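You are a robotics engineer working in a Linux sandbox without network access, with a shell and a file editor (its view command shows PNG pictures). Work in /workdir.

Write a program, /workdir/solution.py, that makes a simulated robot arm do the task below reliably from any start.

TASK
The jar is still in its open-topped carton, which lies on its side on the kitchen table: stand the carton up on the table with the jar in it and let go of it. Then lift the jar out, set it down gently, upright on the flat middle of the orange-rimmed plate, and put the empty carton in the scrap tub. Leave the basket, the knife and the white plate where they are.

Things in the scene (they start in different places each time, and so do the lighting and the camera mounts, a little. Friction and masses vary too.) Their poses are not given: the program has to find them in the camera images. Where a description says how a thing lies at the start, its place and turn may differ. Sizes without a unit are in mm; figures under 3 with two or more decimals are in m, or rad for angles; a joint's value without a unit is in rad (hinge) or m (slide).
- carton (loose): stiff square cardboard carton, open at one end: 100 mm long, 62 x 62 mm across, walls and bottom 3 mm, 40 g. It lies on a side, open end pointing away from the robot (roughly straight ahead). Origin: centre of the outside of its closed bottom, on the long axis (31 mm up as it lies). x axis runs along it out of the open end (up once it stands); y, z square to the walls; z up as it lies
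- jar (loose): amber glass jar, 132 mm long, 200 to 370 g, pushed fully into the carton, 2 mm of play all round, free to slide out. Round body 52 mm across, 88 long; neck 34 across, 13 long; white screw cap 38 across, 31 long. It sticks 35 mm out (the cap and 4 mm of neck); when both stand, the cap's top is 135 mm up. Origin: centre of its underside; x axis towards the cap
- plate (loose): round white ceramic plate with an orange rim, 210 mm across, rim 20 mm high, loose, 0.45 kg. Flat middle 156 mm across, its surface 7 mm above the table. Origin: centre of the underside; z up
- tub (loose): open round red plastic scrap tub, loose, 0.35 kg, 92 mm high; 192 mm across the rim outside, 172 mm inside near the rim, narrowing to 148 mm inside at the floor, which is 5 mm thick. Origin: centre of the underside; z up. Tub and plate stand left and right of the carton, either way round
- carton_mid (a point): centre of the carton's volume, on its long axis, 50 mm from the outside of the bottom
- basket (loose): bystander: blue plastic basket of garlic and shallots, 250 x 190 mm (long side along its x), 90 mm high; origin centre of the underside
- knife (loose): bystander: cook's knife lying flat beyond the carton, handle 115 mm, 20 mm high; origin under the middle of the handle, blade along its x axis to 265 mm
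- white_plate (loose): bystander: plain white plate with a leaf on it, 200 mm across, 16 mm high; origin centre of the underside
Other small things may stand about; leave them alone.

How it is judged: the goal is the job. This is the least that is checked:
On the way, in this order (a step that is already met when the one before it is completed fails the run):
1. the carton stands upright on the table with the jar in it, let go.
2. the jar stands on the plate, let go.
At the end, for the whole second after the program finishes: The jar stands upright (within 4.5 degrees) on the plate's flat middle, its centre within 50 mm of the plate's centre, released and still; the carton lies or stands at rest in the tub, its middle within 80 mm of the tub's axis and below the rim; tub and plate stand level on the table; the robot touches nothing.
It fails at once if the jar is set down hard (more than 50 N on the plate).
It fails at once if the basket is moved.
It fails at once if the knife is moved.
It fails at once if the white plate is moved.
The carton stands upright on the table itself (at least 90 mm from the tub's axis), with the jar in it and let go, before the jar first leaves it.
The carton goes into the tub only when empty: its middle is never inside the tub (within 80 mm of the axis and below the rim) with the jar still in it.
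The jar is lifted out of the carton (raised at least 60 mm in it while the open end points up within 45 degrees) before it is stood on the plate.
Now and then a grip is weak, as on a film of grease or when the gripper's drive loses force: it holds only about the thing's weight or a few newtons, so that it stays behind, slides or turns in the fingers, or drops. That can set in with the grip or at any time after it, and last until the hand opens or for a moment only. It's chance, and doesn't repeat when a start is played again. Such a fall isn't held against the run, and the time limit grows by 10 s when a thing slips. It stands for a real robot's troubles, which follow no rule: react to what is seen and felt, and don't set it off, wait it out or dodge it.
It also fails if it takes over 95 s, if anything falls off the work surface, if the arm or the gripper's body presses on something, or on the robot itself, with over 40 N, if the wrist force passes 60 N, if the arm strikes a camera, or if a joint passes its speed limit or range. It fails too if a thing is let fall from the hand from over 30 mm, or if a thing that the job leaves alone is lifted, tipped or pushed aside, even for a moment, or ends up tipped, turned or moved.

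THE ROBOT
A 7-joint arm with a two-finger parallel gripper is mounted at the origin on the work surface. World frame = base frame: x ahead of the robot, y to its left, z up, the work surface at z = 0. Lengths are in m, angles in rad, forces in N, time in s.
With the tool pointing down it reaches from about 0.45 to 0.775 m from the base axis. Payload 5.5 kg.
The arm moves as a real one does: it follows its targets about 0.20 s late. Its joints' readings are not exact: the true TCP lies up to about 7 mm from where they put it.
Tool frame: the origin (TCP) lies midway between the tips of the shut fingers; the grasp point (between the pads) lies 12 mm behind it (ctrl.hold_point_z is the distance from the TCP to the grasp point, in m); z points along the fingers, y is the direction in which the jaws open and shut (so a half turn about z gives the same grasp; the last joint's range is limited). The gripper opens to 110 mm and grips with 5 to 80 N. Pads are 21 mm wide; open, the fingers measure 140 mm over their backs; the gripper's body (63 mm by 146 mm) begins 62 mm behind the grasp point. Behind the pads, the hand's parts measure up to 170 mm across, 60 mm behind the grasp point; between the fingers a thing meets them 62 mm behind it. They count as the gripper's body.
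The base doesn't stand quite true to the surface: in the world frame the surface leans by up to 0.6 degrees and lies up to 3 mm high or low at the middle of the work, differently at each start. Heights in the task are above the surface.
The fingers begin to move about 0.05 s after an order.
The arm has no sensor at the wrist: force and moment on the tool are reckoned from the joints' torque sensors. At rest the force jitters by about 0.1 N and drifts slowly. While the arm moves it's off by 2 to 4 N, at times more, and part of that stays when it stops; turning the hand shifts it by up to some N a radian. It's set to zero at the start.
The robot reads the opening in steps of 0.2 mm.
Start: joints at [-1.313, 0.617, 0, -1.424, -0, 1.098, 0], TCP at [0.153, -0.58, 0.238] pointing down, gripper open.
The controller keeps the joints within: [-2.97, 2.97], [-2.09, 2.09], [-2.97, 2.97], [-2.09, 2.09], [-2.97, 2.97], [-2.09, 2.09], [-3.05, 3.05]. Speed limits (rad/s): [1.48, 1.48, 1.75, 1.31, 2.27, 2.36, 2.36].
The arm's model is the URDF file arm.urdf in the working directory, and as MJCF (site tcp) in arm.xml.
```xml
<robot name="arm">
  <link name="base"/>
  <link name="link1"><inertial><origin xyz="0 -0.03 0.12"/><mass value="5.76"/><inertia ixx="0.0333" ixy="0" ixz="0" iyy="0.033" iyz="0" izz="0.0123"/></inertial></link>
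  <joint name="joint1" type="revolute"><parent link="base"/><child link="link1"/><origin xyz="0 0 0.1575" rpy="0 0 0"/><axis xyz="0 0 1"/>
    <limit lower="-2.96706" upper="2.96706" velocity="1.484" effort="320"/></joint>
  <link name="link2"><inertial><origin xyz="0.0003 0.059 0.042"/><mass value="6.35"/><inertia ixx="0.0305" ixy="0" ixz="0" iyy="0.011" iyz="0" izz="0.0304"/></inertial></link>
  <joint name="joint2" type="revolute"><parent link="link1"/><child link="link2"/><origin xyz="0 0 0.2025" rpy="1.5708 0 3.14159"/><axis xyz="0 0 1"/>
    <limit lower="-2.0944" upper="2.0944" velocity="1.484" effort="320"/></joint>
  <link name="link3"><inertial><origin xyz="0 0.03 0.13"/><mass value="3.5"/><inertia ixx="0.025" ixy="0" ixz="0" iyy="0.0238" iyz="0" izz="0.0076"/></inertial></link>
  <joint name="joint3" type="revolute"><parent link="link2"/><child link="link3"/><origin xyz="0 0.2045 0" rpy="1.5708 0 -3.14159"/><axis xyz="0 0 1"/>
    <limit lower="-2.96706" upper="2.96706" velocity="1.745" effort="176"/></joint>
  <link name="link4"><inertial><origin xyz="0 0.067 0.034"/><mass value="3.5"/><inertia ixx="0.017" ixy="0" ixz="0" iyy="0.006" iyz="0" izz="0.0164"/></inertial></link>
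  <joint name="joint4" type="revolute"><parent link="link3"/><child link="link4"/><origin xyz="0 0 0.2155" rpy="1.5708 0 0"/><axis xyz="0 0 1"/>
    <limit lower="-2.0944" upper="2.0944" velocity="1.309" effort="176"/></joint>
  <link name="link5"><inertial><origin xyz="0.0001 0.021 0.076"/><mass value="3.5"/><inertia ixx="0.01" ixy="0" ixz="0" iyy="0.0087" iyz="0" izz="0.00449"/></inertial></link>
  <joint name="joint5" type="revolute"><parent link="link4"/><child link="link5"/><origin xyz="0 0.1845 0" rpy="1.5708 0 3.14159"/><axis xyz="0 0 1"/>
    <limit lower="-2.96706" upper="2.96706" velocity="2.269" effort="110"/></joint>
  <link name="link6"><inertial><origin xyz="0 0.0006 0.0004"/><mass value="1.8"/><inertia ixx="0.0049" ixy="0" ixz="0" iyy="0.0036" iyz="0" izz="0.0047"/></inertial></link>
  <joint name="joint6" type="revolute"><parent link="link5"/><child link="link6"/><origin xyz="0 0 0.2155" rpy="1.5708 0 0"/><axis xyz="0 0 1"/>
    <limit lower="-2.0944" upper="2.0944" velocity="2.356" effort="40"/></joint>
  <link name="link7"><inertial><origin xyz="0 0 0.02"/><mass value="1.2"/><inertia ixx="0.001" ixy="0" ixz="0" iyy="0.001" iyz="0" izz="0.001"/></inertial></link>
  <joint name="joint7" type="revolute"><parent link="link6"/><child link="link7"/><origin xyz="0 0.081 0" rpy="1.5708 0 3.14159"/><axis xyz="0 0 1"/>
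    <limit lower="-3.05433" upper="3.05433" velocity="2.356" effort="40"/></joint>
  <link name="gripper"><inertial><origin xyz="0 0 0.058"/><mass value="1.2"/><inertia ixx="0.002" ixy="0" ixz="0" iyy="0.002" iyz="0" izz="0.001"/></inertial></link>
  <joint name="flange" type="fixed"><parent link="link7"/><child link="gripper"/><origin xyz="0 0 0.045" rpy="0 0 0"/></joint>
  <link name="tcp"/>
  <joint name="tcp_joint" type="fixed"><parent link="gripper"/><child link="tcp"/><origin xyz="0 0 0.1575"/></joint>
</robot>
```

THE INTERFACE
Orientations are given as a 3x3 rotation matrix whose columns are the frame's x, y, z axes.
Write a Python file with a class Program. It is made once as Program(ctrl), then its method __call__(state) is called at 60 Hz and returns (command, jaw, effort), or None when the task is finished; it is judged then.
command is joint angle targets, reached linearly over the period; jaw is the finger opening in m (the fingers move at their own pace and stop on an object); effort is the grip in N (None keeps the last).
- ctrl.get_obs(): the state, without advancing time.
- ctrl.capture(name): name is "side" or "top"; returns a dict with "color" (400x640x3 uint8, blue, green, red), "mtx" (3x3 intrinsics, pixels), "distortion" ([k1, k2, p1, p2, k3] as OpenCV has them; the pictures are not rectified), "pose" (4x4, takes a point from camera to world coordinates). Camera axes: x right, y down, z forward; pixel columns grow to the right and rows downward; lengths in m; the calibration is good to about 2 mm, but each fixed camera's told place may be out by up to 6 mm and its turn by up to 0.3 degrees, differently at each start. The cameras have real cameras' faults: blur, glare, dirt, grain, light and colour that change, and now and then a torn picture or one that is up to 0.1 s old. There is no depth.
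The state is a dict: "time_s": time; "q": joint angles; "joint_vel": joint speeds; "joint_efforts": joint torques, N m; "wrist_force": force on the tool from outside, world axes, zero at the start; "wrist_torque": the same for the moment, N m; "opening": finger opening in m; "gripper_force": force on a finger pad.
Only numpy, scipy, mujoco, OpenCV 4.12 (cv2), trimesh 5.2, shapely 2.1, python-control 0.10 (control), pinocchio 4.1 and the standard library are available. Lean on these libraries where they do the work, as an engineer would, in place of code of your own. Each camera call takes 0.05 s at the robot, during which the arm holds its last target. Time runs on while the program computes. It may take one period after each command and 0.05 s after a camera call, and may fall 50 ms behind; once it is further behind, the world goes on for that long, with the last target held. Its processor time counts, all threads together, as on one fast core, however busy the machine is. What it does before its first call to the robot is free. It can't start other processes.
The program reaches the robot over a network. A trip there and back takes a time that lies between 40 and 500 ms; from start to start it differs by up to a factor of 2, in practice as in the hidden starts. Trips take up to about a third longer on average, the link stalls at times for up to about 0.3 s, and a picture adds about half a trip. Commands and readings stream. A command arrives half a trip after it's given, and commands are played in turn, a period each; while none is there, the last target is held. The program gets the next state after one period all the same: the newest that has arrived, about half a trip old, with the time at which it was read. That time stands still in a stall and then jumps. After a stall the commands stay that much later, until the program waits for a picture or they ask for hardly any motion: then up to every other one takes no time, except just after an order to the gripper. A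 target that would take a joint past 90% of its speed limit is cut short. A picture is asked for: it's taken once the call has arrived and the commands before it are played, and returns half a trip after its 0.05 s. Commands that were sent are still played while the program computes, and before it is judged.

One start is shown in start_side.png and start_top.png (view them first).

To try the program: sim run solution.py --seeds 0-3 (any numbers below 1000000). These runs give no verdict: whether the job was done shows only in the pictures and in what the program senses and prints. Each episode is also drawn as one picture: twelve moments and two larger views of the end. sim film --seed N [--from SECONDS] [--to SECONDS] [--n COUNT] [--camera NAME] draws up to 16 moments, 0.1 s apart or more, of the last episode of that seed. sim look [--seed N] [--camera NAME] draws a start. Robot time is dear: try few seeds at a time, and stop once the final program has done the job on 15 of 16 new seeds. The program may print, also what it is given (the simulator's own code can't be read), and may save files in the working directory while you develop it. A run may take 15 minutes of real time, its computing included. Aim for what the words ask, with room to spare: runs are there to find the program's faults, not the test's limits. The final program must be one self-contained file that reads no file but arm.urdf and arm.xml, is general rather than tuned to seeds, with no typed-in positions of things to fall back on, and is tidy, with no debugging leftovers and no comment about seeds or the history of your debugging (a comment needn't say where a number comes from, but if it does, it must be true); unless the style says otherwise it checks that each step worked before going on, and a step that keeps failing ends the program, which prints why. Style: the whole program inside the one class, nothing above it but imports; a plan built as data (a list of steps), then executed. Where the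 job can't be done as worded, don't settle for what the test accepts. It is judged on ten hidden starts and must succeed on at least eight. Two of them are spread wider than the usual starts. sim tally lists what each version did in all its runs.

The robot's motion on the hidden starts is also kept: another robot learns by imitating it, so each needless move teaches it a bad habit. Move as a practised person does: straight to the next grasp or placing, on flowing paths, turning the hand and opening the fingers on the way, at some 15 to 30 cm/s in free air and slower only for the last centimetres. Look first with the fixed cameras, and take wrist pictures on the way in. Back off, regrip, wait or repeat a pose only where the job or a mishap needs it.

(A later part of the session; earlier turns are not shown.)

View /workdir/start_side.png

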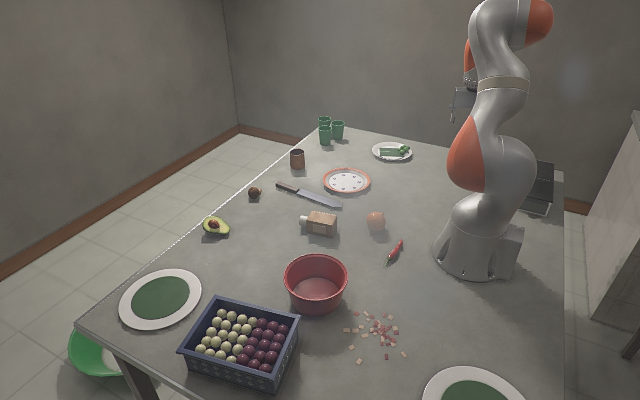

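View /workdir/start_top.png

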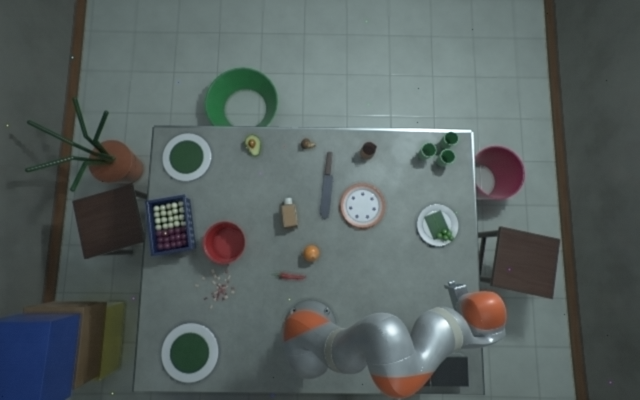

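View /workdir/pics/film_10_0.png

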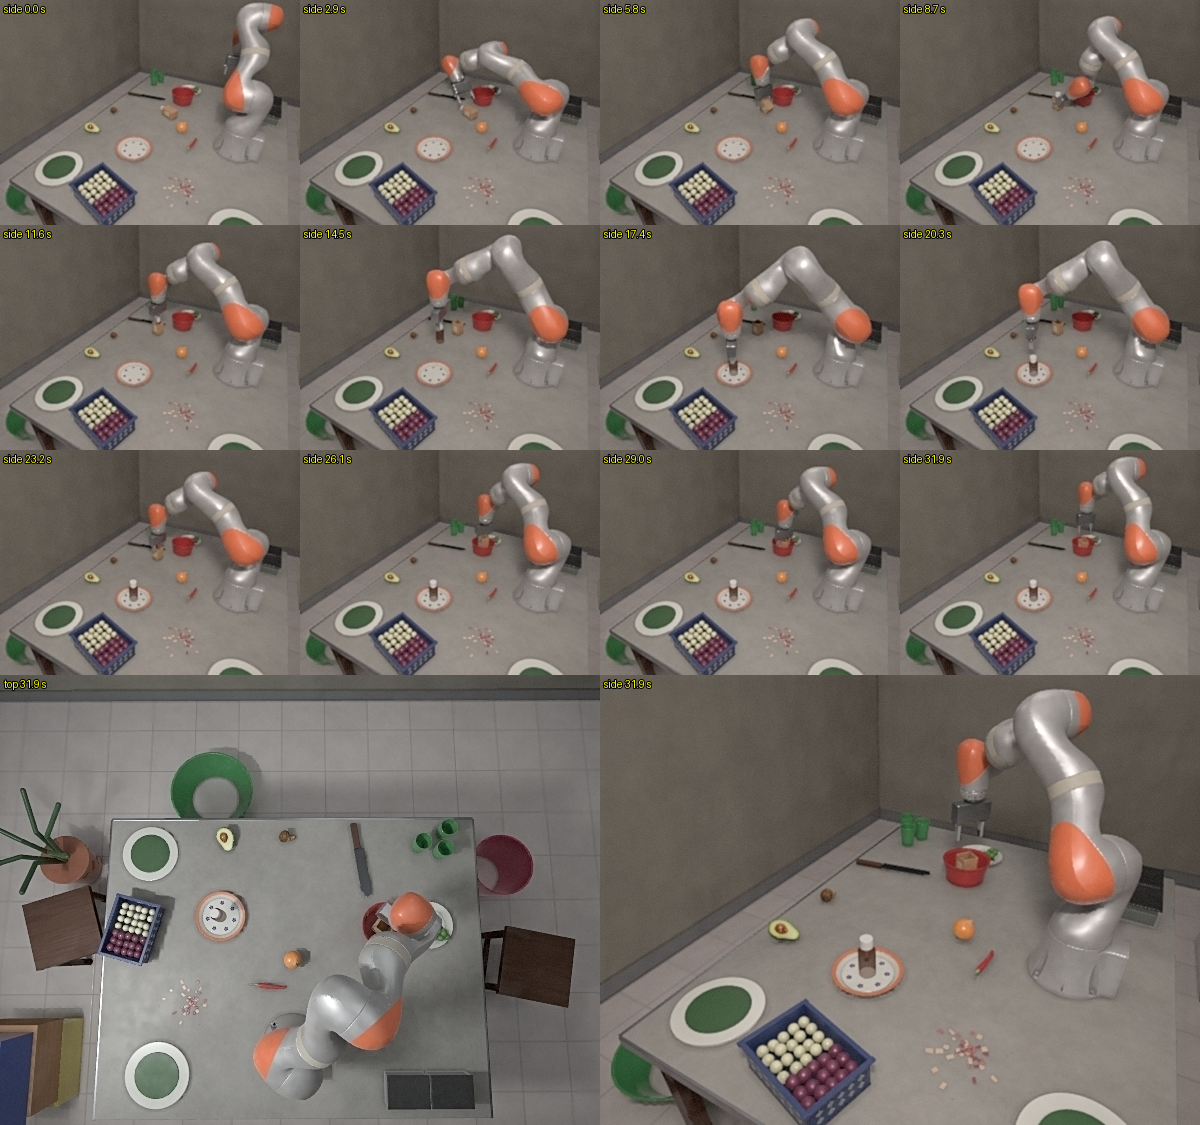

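```bash
cd /workdir; cat > dev/pics.py <<'E'
import sys,pickle,glob,cv2,numpy as np
log,pics=pickle.load(open(glob.glob('data/run_*%s.pkl'%sys.argv[1])[0],'rb'))
k0=int(sys.argv[2]) if len(sys.argv)>2 else 0
rows=[]
for n,d,i,q in pics[k0:k0+12]:
    im=d['color'][130:290,200:420] if n=='top' else d['color'][130:320,220:481]
    im=cv2.resize(im,(550,400),interpolation=cv2.INTER_CUBIC); cv2.putText(im,'%s %.1f'%(n,log[i][0]['time_s']),(5,15),0,.5,(0,255,255)); rows.append(im)
while len(rows)%4: rows.append(rows[0]*0)
cv2.imwrite('/tmp/a.png',np.vstack([np.hstack(rows[i:i+4]) for i in range(0,len(rows),4)])); print(len(pics))
E
python dev/pics.py 9781804
```

View /tmp/a.png

```text
12
```

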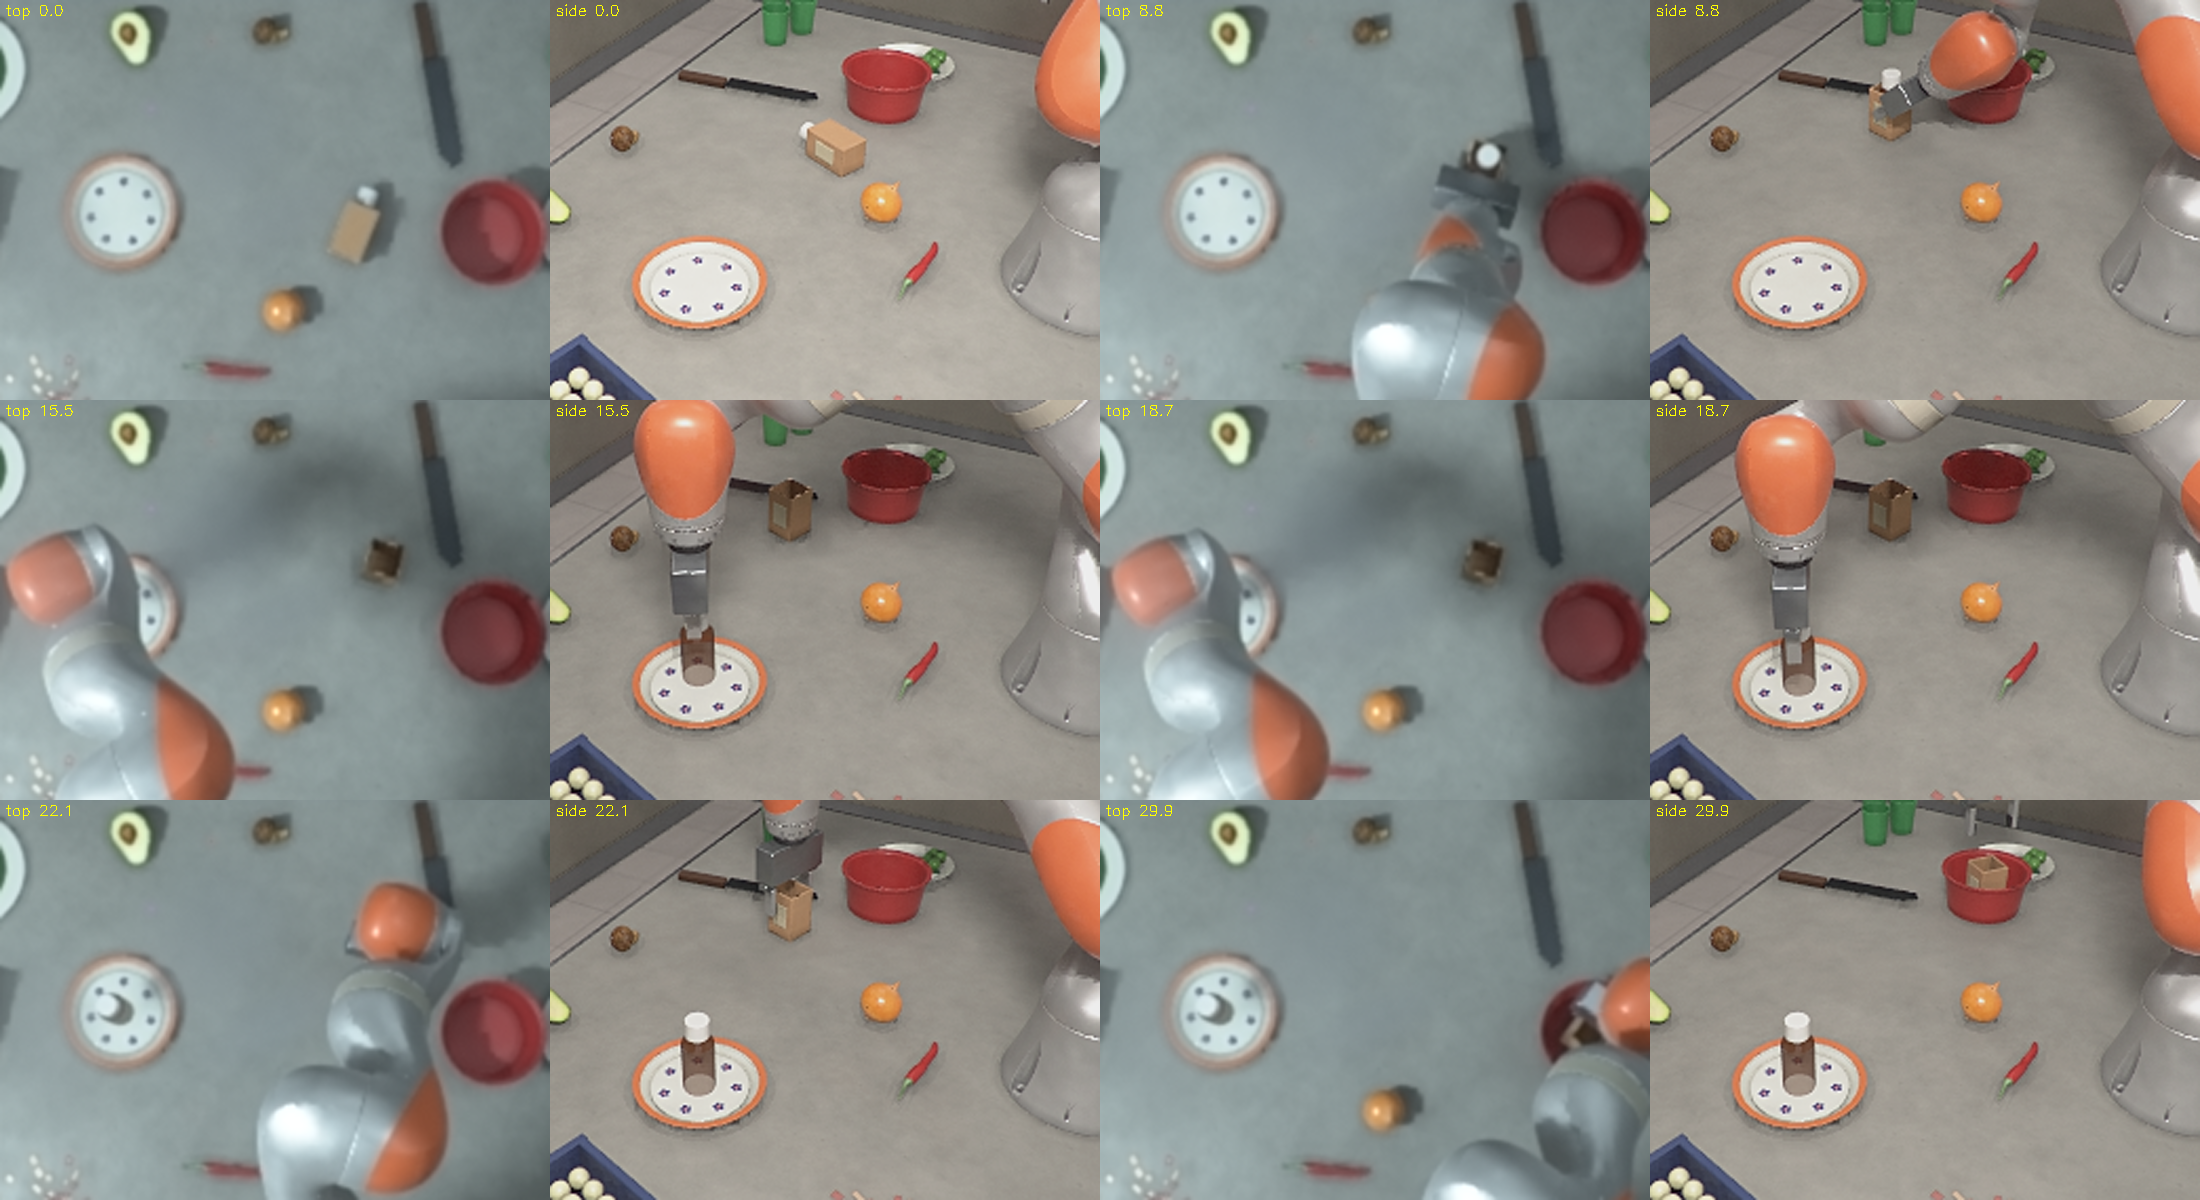

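```bash
cd /workdir; python - <<'E'
s=open('solution.py').read()
a=s.index('        self.tag = "carry"'); b=s.index('    def _touch')
s=s[:a]+'''        self.tag = "carry"
        spot = s + 0.45*(plate-s)
        asp = np.arctan2(spot[1], spot[0])
        yield from self._move([([*s, 0.26, az, 0], 0.2), ([*via, 0.26, np.arctan2(via[1], via[0]), 0], 0.25), ([*spot, 0.14, asp, -0.6], 0.25)])
        yield from self._wait(0.4)
        self.jaw = 0.1
        yield from self._wait(0.4)
        yield from self._move([([*spot, 0.22, asp, 0], 0.25), ([0.6*np.cos(-.9),0.6*np.sin(-.9),0.22,-.9,0],0.3)])
        yield from self._wait(0.4)
        for k in range(8): self._view("top"), self._view("side")

'''+s[b:]
s=s.replace('0.11, 25.0','0.11, 16.0').replace('0.0, 15.0','0.0, 25.0')
open('dev/drop.py','w').write(s+open('dev/logger.py').read())
E
time sim run dev/drop.py --seeds 4-6
```

```text
seed 4: ran (24.1 s)
  peaks (forces smoothed over 0.04 s; joint_speed as a share of its limit): {'wrist_N': 20.67, 'joint_speed': 0.7}
  printed:
    log 15049071166
    [0.57283321 0.08825155] -0.15884831026877128 -247.27624965111414 51
    [0.57548683 0.08983173] -4.124181880601471 -417.7615404596516 53
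    tub [ 0.44 -0.25] 0.5344377 plate [0.515 0.36 ] 0.37273824 carton [0.57  0.085] 0.86891097
    touch 0.065 0.07129376226351689 0.06724999999999995
seed 5: ran (23.27 s)
  peaks (forces smoothed over 0.04 s; joint_speed as a share of its limit): {'wrist_N': 37.61, 'joint_speed': 0.7}
  printed:
    log 15049054333
    [ 0.57836469 -0.09561118] -22.48287646656633 -264.18973555611626 49
    [ 0.57982678 -0.08758374] -23.721526009523547 -425.2928447064231 41
    tub [ 0.46  -0.425] 0.5331142 plate [0.535 0.29 ] 0.268708 carton [ 0.575 -0.095] 0.89526355
    touch 0.065 0.06461114443930578 0.05824999999999996
seed 6: ran (23.3 s)
  peaks (forces smoothed over 0.04 s; joint_speed as a share of its limit): {'wrist_N': 31.81, 'joint_speed': 0.7}
  printed:
    log 15049054348
    [0.47322739 0.06526538] 5.232280276197139 -269.6270630764026 53
    [0.47936434 0.06339092] 8.06833348841054 -520.7564461006839 38
    tub [ 0.48  -0.245] 0.5346877 plate [0.535 0.385] 0.34016147 carton [0.48  0.065] 0.8878866
    touch 0.065 0.07312623047260244 0.06949999999999995
seed 4 drawn, picture: /workdir/pics/film_13_4.png
seed 5 drawn, picture: /workdir/pics/film_13_5.png
seed 6 drawn, picture: /workdir/pics/film_13_6.png
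3 run

real	0m43.568s
user	0m0.027s
sys	0m0.008s
```

```bash
cd /workdir; python - <<'E'
import pickle,glob,cv2,numpy as np
rows=[]
for id in ('49071166','49054333','49054348'):
  log,pics=pickle.load(open(glob.glob('data/run_*%s.pkl'%id)[0],'rb'))
  for n,d,i,q in pics[2:6]:
    im=d['color'][130:290,200:420] if n=='top' else d['color'][130:320,220:481]
    rows.append(cv2.resize(im,(550,400),interpolation=cv2.INTER_CUBIC))
  for k in (4,5):
    S=np.array([cv2.GaussianBlur(p[1]['color'].astype('f4'),(0,0),1.5) for p in pics[k::2]]);M=np.median(S,0)
    print(id,[('%.1f/%d'%(np.abs(s-M).mean(),np.abs(s-M).max())) for s in S],[round(float(s.mean())) for s in S], pics[k-4][1]['color'].mean())
cv2.imwrite('/tmp/a.png',np.vstack([np.hstack(rows[i:i+4]) for i in range(0,len(rows),4)]))
E
```

View /tmp/a.png

```text
49071166 ['1.6/10', '4.1/15', '2.2/8', '2.6/8', '4.1/16', '1.6/6', '3.7/12', '2.1/8'] [101, 100, 101, 101, 100, 101, 100, 101] 102.0399921875
49071166 ['1.6/12', '1.7/10', '1.6/10', '2.4/11', '1.6/11', '1.7/10', '1.8/15', '16.4/37'] [90, 89, 90, 92, 89, 90, 89, 107] 89.87615755208333
49054333 ['0.1/5', '0.1/2', '0.1/4', '0.1/0', '0.1/0', '0.1/0', '0.1/0', '0.1/0'] [127, 127, 127, 127, 127, 127, 127, 127] 128.75547135416667
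49054333 ['3.0/9', '0.5/7', '8.3/14', '0.4/5', '25.4/37', '7.1/12', '0.5/7', '13.9/22'] [157, 160, 151, 160, 134, 167, 160, 173] 160.08051302083334
49054348 ['2.4/15', '2.3/9', '2.4/10', '2.4/10', '2.3/10', '2.3/12', '2.7/14', '2.5/12'] [100, 101, 100, 100, 101, 101, 100, 100] 101.137875
49054348 ['4.5/24', '1.7/12', '10.8/42', '4.1/24', '3.1/15', '1.7/11', '17.1/57', '3.6/20'] [85, 82, 71, 85, 84, 82, 64, 81] 83.49257942708333
```

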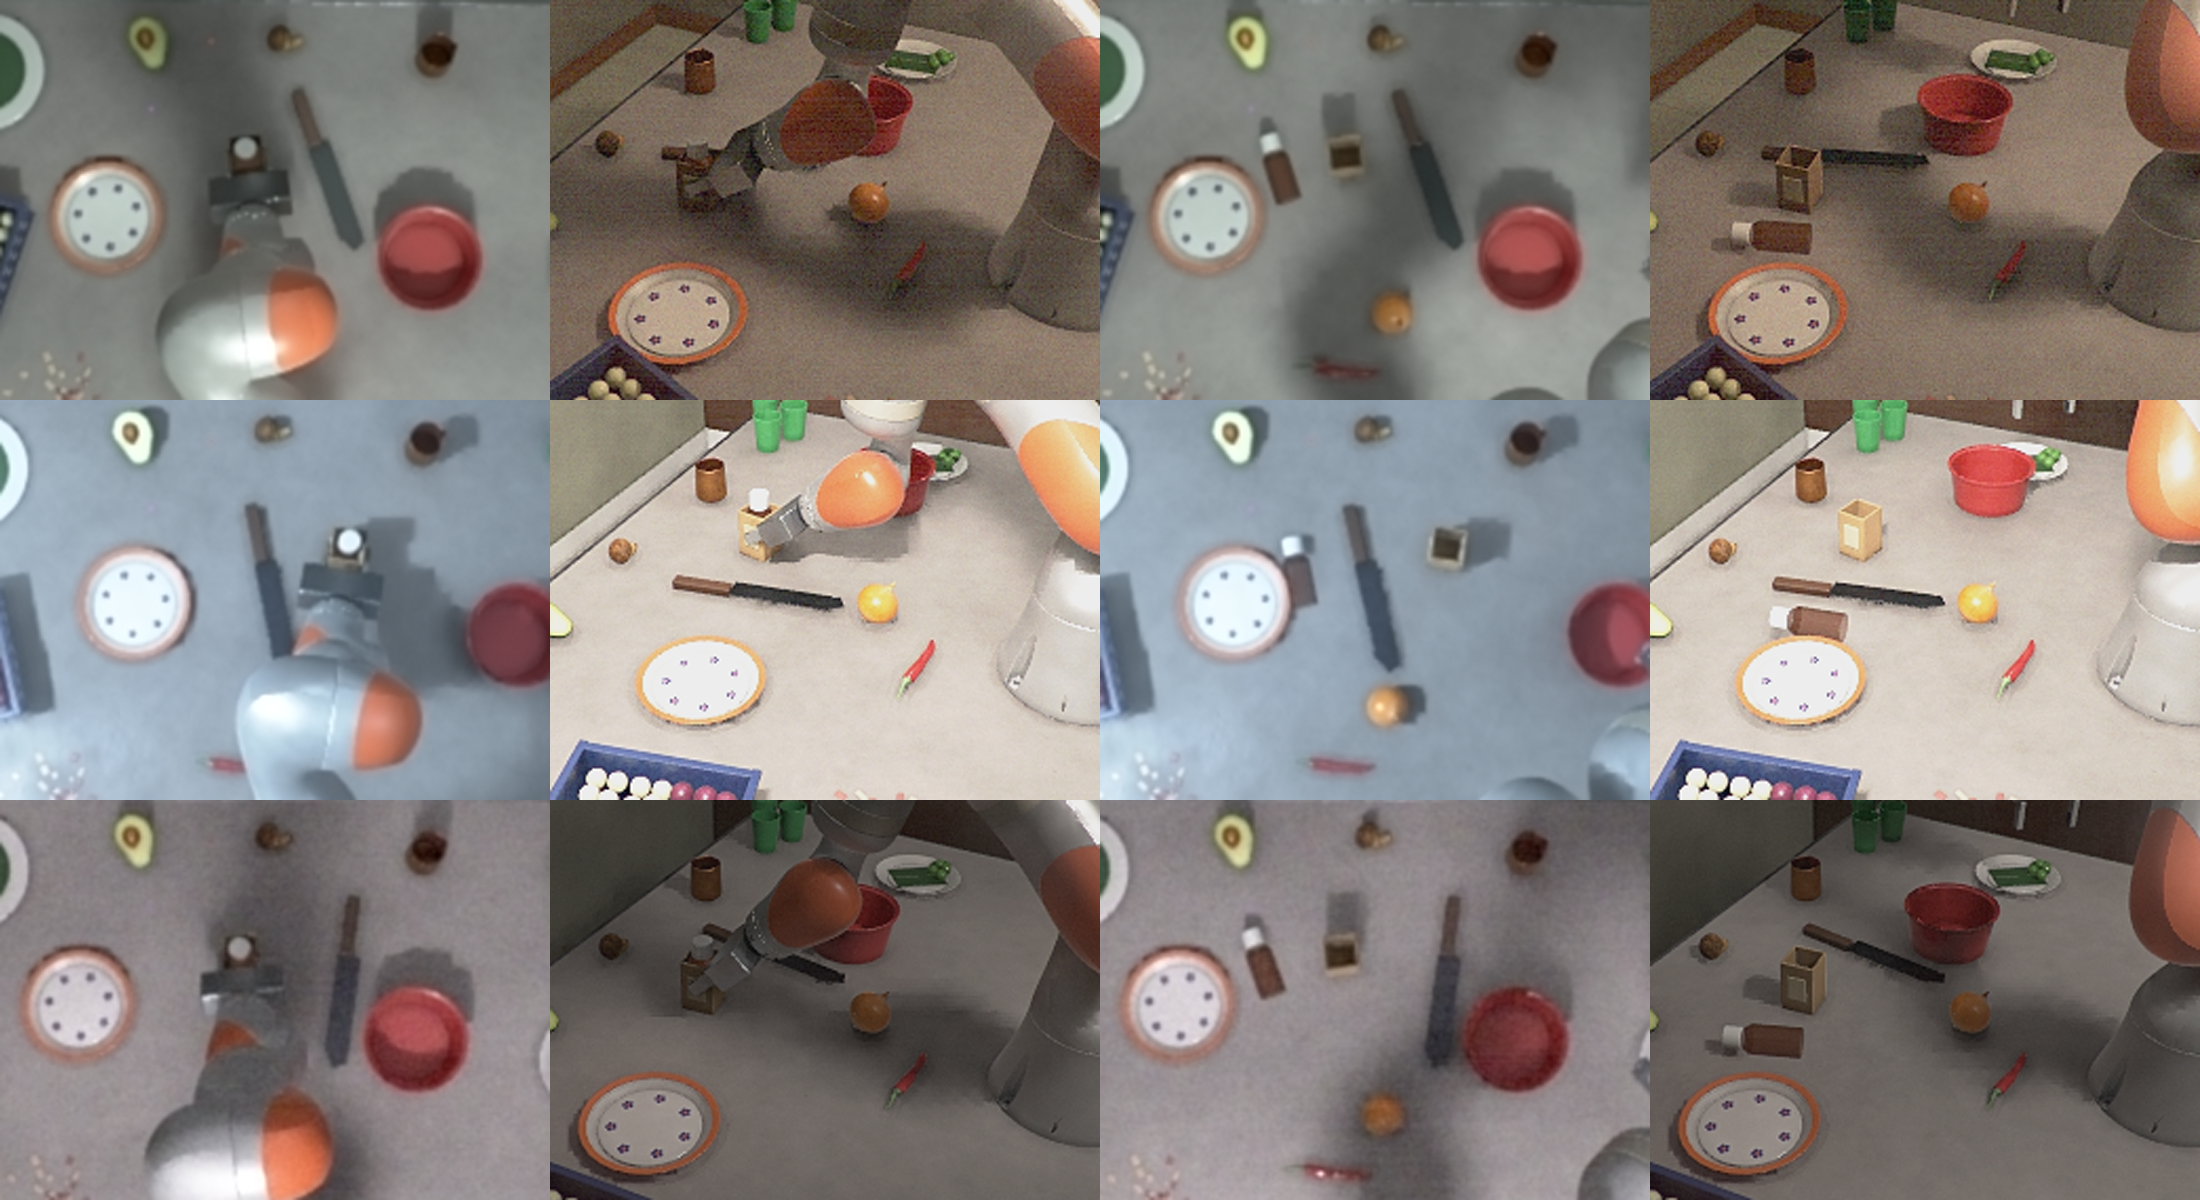

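```bash
cd /workdir; python - <<'E'
import pickle,glob,cv2,numpy as np,sys
from solution import Program
rows=[]
for id,ks in (('49071166',(4,5)),('49054333',(4,5)),('49054348',(4,5)),('9781804',(8,9))):
  log,pics=pickle.load(open(glob.glob('data/run_*%s.pkl'%id)[0],'rb'))
  class C: hold_point_z=.0125
  p=Program(C)
  for k in ks:
    C.capture=staticmethod(lambda n:pics[k][1]); v=p._view('x'); C.capture=staticmethod(lambda n:pics[k%2][1]); r=p._view('x')
    pts={'49071166':[(178,175),(170,140),(245,157)],'49054333':[(198,175),(194,145),(347,147)],'49054348':[(167,175),(153,138),(241,154)],'9781804':[(124,212),(108,207)]}[id] if k%2==0 else {'49071166':[(135,237),(92,235),(160,190),(150,158)],'49054333':[(170,222),(128,217),(218,135),(210,108)],'49054348':[(128,240),(82,237),(163,187),(153,155)],'9781804':[(148,260),(147,227),(148,285)]}[id]
    f=(lambda x,y:(int(130+y/2.5),int(200+x/2.5))) if k%2==0 else (lambda x,y:(int(130+y/2.105),int(220+x/2.107)))
    print(id,k%2,[np.round((v['tones']-r['tones'])[f(*a)].astype(float),2).tolist() for a in pts])
E
python dev/trace.py 49054333 10 9.5 14
```

```text
49071166 0 [[-0.75, 0.3, 0.17], [0.35, -0.03, -0.01], [-0.98, 0.18, 0.24]]
49071166 1 [[-0.69, 0.24, 0.15], [0.16, -0.04, 0.02], [0.19, 0.01, -0.06], [0.33, -0.12, 0.27]]
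49054333 0 [[-0.53, 0.18, 0.04], [0.37, 0.03, 0.04], [-1.18, 0.16, 0.17]]
49054333 1 [[-0.55, 0.25, 0.11], [0.15, -0.05, -0.06], [-0.18, 0.12, 0.04], [-0.23, 0.19, 0.23]]
49054348 0 [[-0.71, 0.33, 0.18], [0.42, -0.03, -0.0], [-1.01, 0.21, 0.38]]
49054348 1 [[-0.69, 0.3, 0.18], [0.27, -0.04, -0.0], [-0.02, 0.1, 0.17], [-0.52, 0.15, 0.22]]
9781804 0 [[-0.65, 0.03, 0.02], [0.04, 0.02, -0.02]]
9781804 1 [[-0.52, 0.17, 0.29], [0.4, -0.02, -0.04], [-0.31, 0.09, 0.07]]
 9.64 touched  cmd  624.3 -111.9   58.3 |  625.2 -113.0   62.3 F  -13.8   -9.4   28.2 T  -1.35  -1.58  -2.30 o 61.9/0 g 16.0 
 9.81 touched  cmd  624.3 -111.9   58.3 |  625.4 -113.0   60.8 F  -13.3   -9.2   34.0 T  -1.55  -2.32  -2.11 o 61.9/0 g 15.9 
 9.83 open     cmd  624.3 -111.9   58.3 |  625.5 -113.0   60.6 F  -13.6   -9.5   34.3 T  -1.51  -2.34  -2.14 o 61.9/90 g 15.9 cpu 0.02
10.27 open     cmd  624.3 -111.9   58.3 |  625.5 -113.0   60.2 F  -12.3   -9.5   32.8 T  -1.46  -2.13  -2.18 o 61.9/90 g 15.9 
10.43 open     cmd  624.3 -111.9   58.3 |  624.3 -111.9   58.3 F   -1.5   -1.7   -2.2 T   0.57   1.93  -0.82 o 88.0/90 g 0.0 
10.61 open     cmd  624.3 -111.9   58.3 |  624.3 -111.9   58.3 F   -1.6   -1.7   -2.4 T   0.58   1.94  -0.78 o 90.0/90 g 0.0 
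10.77 tocap    cmd  624.5 -111.9   58.7 |  624.3 -111.9   58.3 F   -1.5   -1.6   -2.1 T   0.57   1.93  -0.79 o 90.0/90 g 0.0 
10.94 tocap    cmd  626.2 -112.2   63.6 |  624.4 -111.9   58.4 F   -1.7   -1.9   -2.7 T   0.52   1.90  -0.79 o 90.0/90 g 0.0 
11.11 tocap    cmd  627.8 -112.5   73.2 |  625.2 -112.1   60.1 F   -2.5   -1.0   -4.1 T   0.80   2.25  -0.70 o 90.0/90 g 0.0 
11.28 tocap    cmd  629.4 -112.8   83.2 |  627.7 -112.5   66.0 F   -2.5   -1.1   -3.0 T   0.61   2.10  -0.88 o 90.0/90 g 0.0 
11.43 tocap    cmd  631.0 -113.1   93.7 |  629.8 -112.9   74.1 F   -2.6   -1.8   -1.5 T   0.27   1.67  -0.80 o 90.0/90 g 0.0 
11.60 tocap    cmd  632.8 -113.4  104.4 |  631.5 -113.2   83.7 F   -2.1   -0.8   -1.3 T   0.26   1.40  -0.55 o 90.0/90 g 0.0 
11.77 tocap    cmd  634.3 -113.7  115.1 |  633.2 -113.5   94.0 F   -3.4   -2.1   -1.7 T  -0.09   1.65  -1.08 o 90.0/90 g 0.0 
11.94 tocap    cmd  635.0 -113.8  122.8 |  634.7 -113.8  105.3 F   -0.5   -1.2   -1.1 T   0.02   0.68  -0.29 o 90.0/90 g 0.0 
12.10 tocap    cmd  635.1 -113.8  124.0 |  635.5 -113.9  114.8 F    0.3   -1.7   -0.1 T  -0.33   0.34  -0.28 o 90.0/90 g 0.0 
12.27 close    cmd  635.1 -113.8  124.0 |  635.4 -113.9  121.2 F   -0.1   -2.4    0.5 T  -0.68   0.28  -0.38 o 90.0/0 g 0.0 
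12.44 close    cmd  635.1 -113.8  124.0 |  635.2 -113.9  123.4 F   -0.1   -2.3   -0.8 T  -0.51   0.17  -0.25 o 70.1/0 g 0.0 
12.61 close    cmd  635.1 -113.8  124.0 |  635.0 -113.8  123.8 F   -0.9   -2.1   -2.8 T  -0.64   0.30  -0.37 o 37.7/0 g 24.8 
12.77 close    cmd  635.1 -113.8  124.0 |  635.0 -113.8  123.9 F   -1.1   -2.5   -2.4 T  -0.65   0.33  -0.39 o 37.7/0 g 24.8 
12.94 close    cmd  635.1 -113.8  124.0 |  635.0 -113.8  123.9 F   -1.0   -2.3   -2.5 T  -0.67   0.31  -0.38 o 37.7/0 g 24.8 
13.10 close    cmd  635.1 -113.8  124.0 |  635.0 -113.8  123.9 F   -1.1   -2.1   -2.5 T  -0.66   0.31  -0.38 o 37.7/0 g 24.8 
13.28 carry    cmd  635.1 -113.8  124.0 |  635.0 -113.8  123.9 F   -0.9   -2.4   -2.5 T  -0.68   0.31  -0.39 o 37.7/0 g 24.8 
13.43 carry    cmd  635.1 -113.8  130.4 |  635.0 -113.8  123.9 F   -1.2   -2.4   -2.6 T  -0.69   0.33  -0.40 o 37.7/0 g 24.8 
13.61 carry    cmd  635.3 -113.9  157.3 |  634.9 -113.8  126.6 F   -0.6   -2.1   -3.8 T  -0.68   0.17  -0.30 o 37.7/0 g 24.8 
13.78 carry    cmd  635.3 -113.9  190.6 |  635.1 -113.8  142.6 F    0.8   -1.3   -4.0 T  -0.28  -0.26   0.07 o 37.7/0 g 24.8 
13.94 carry    cmd  635.3 -113.9  223.9 |  635.4 -113.9  169.8 F   -1.0   -2.4   -3.1 T  -0.72   0.31  -0.38 o 37.7/0 g 24.8
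```

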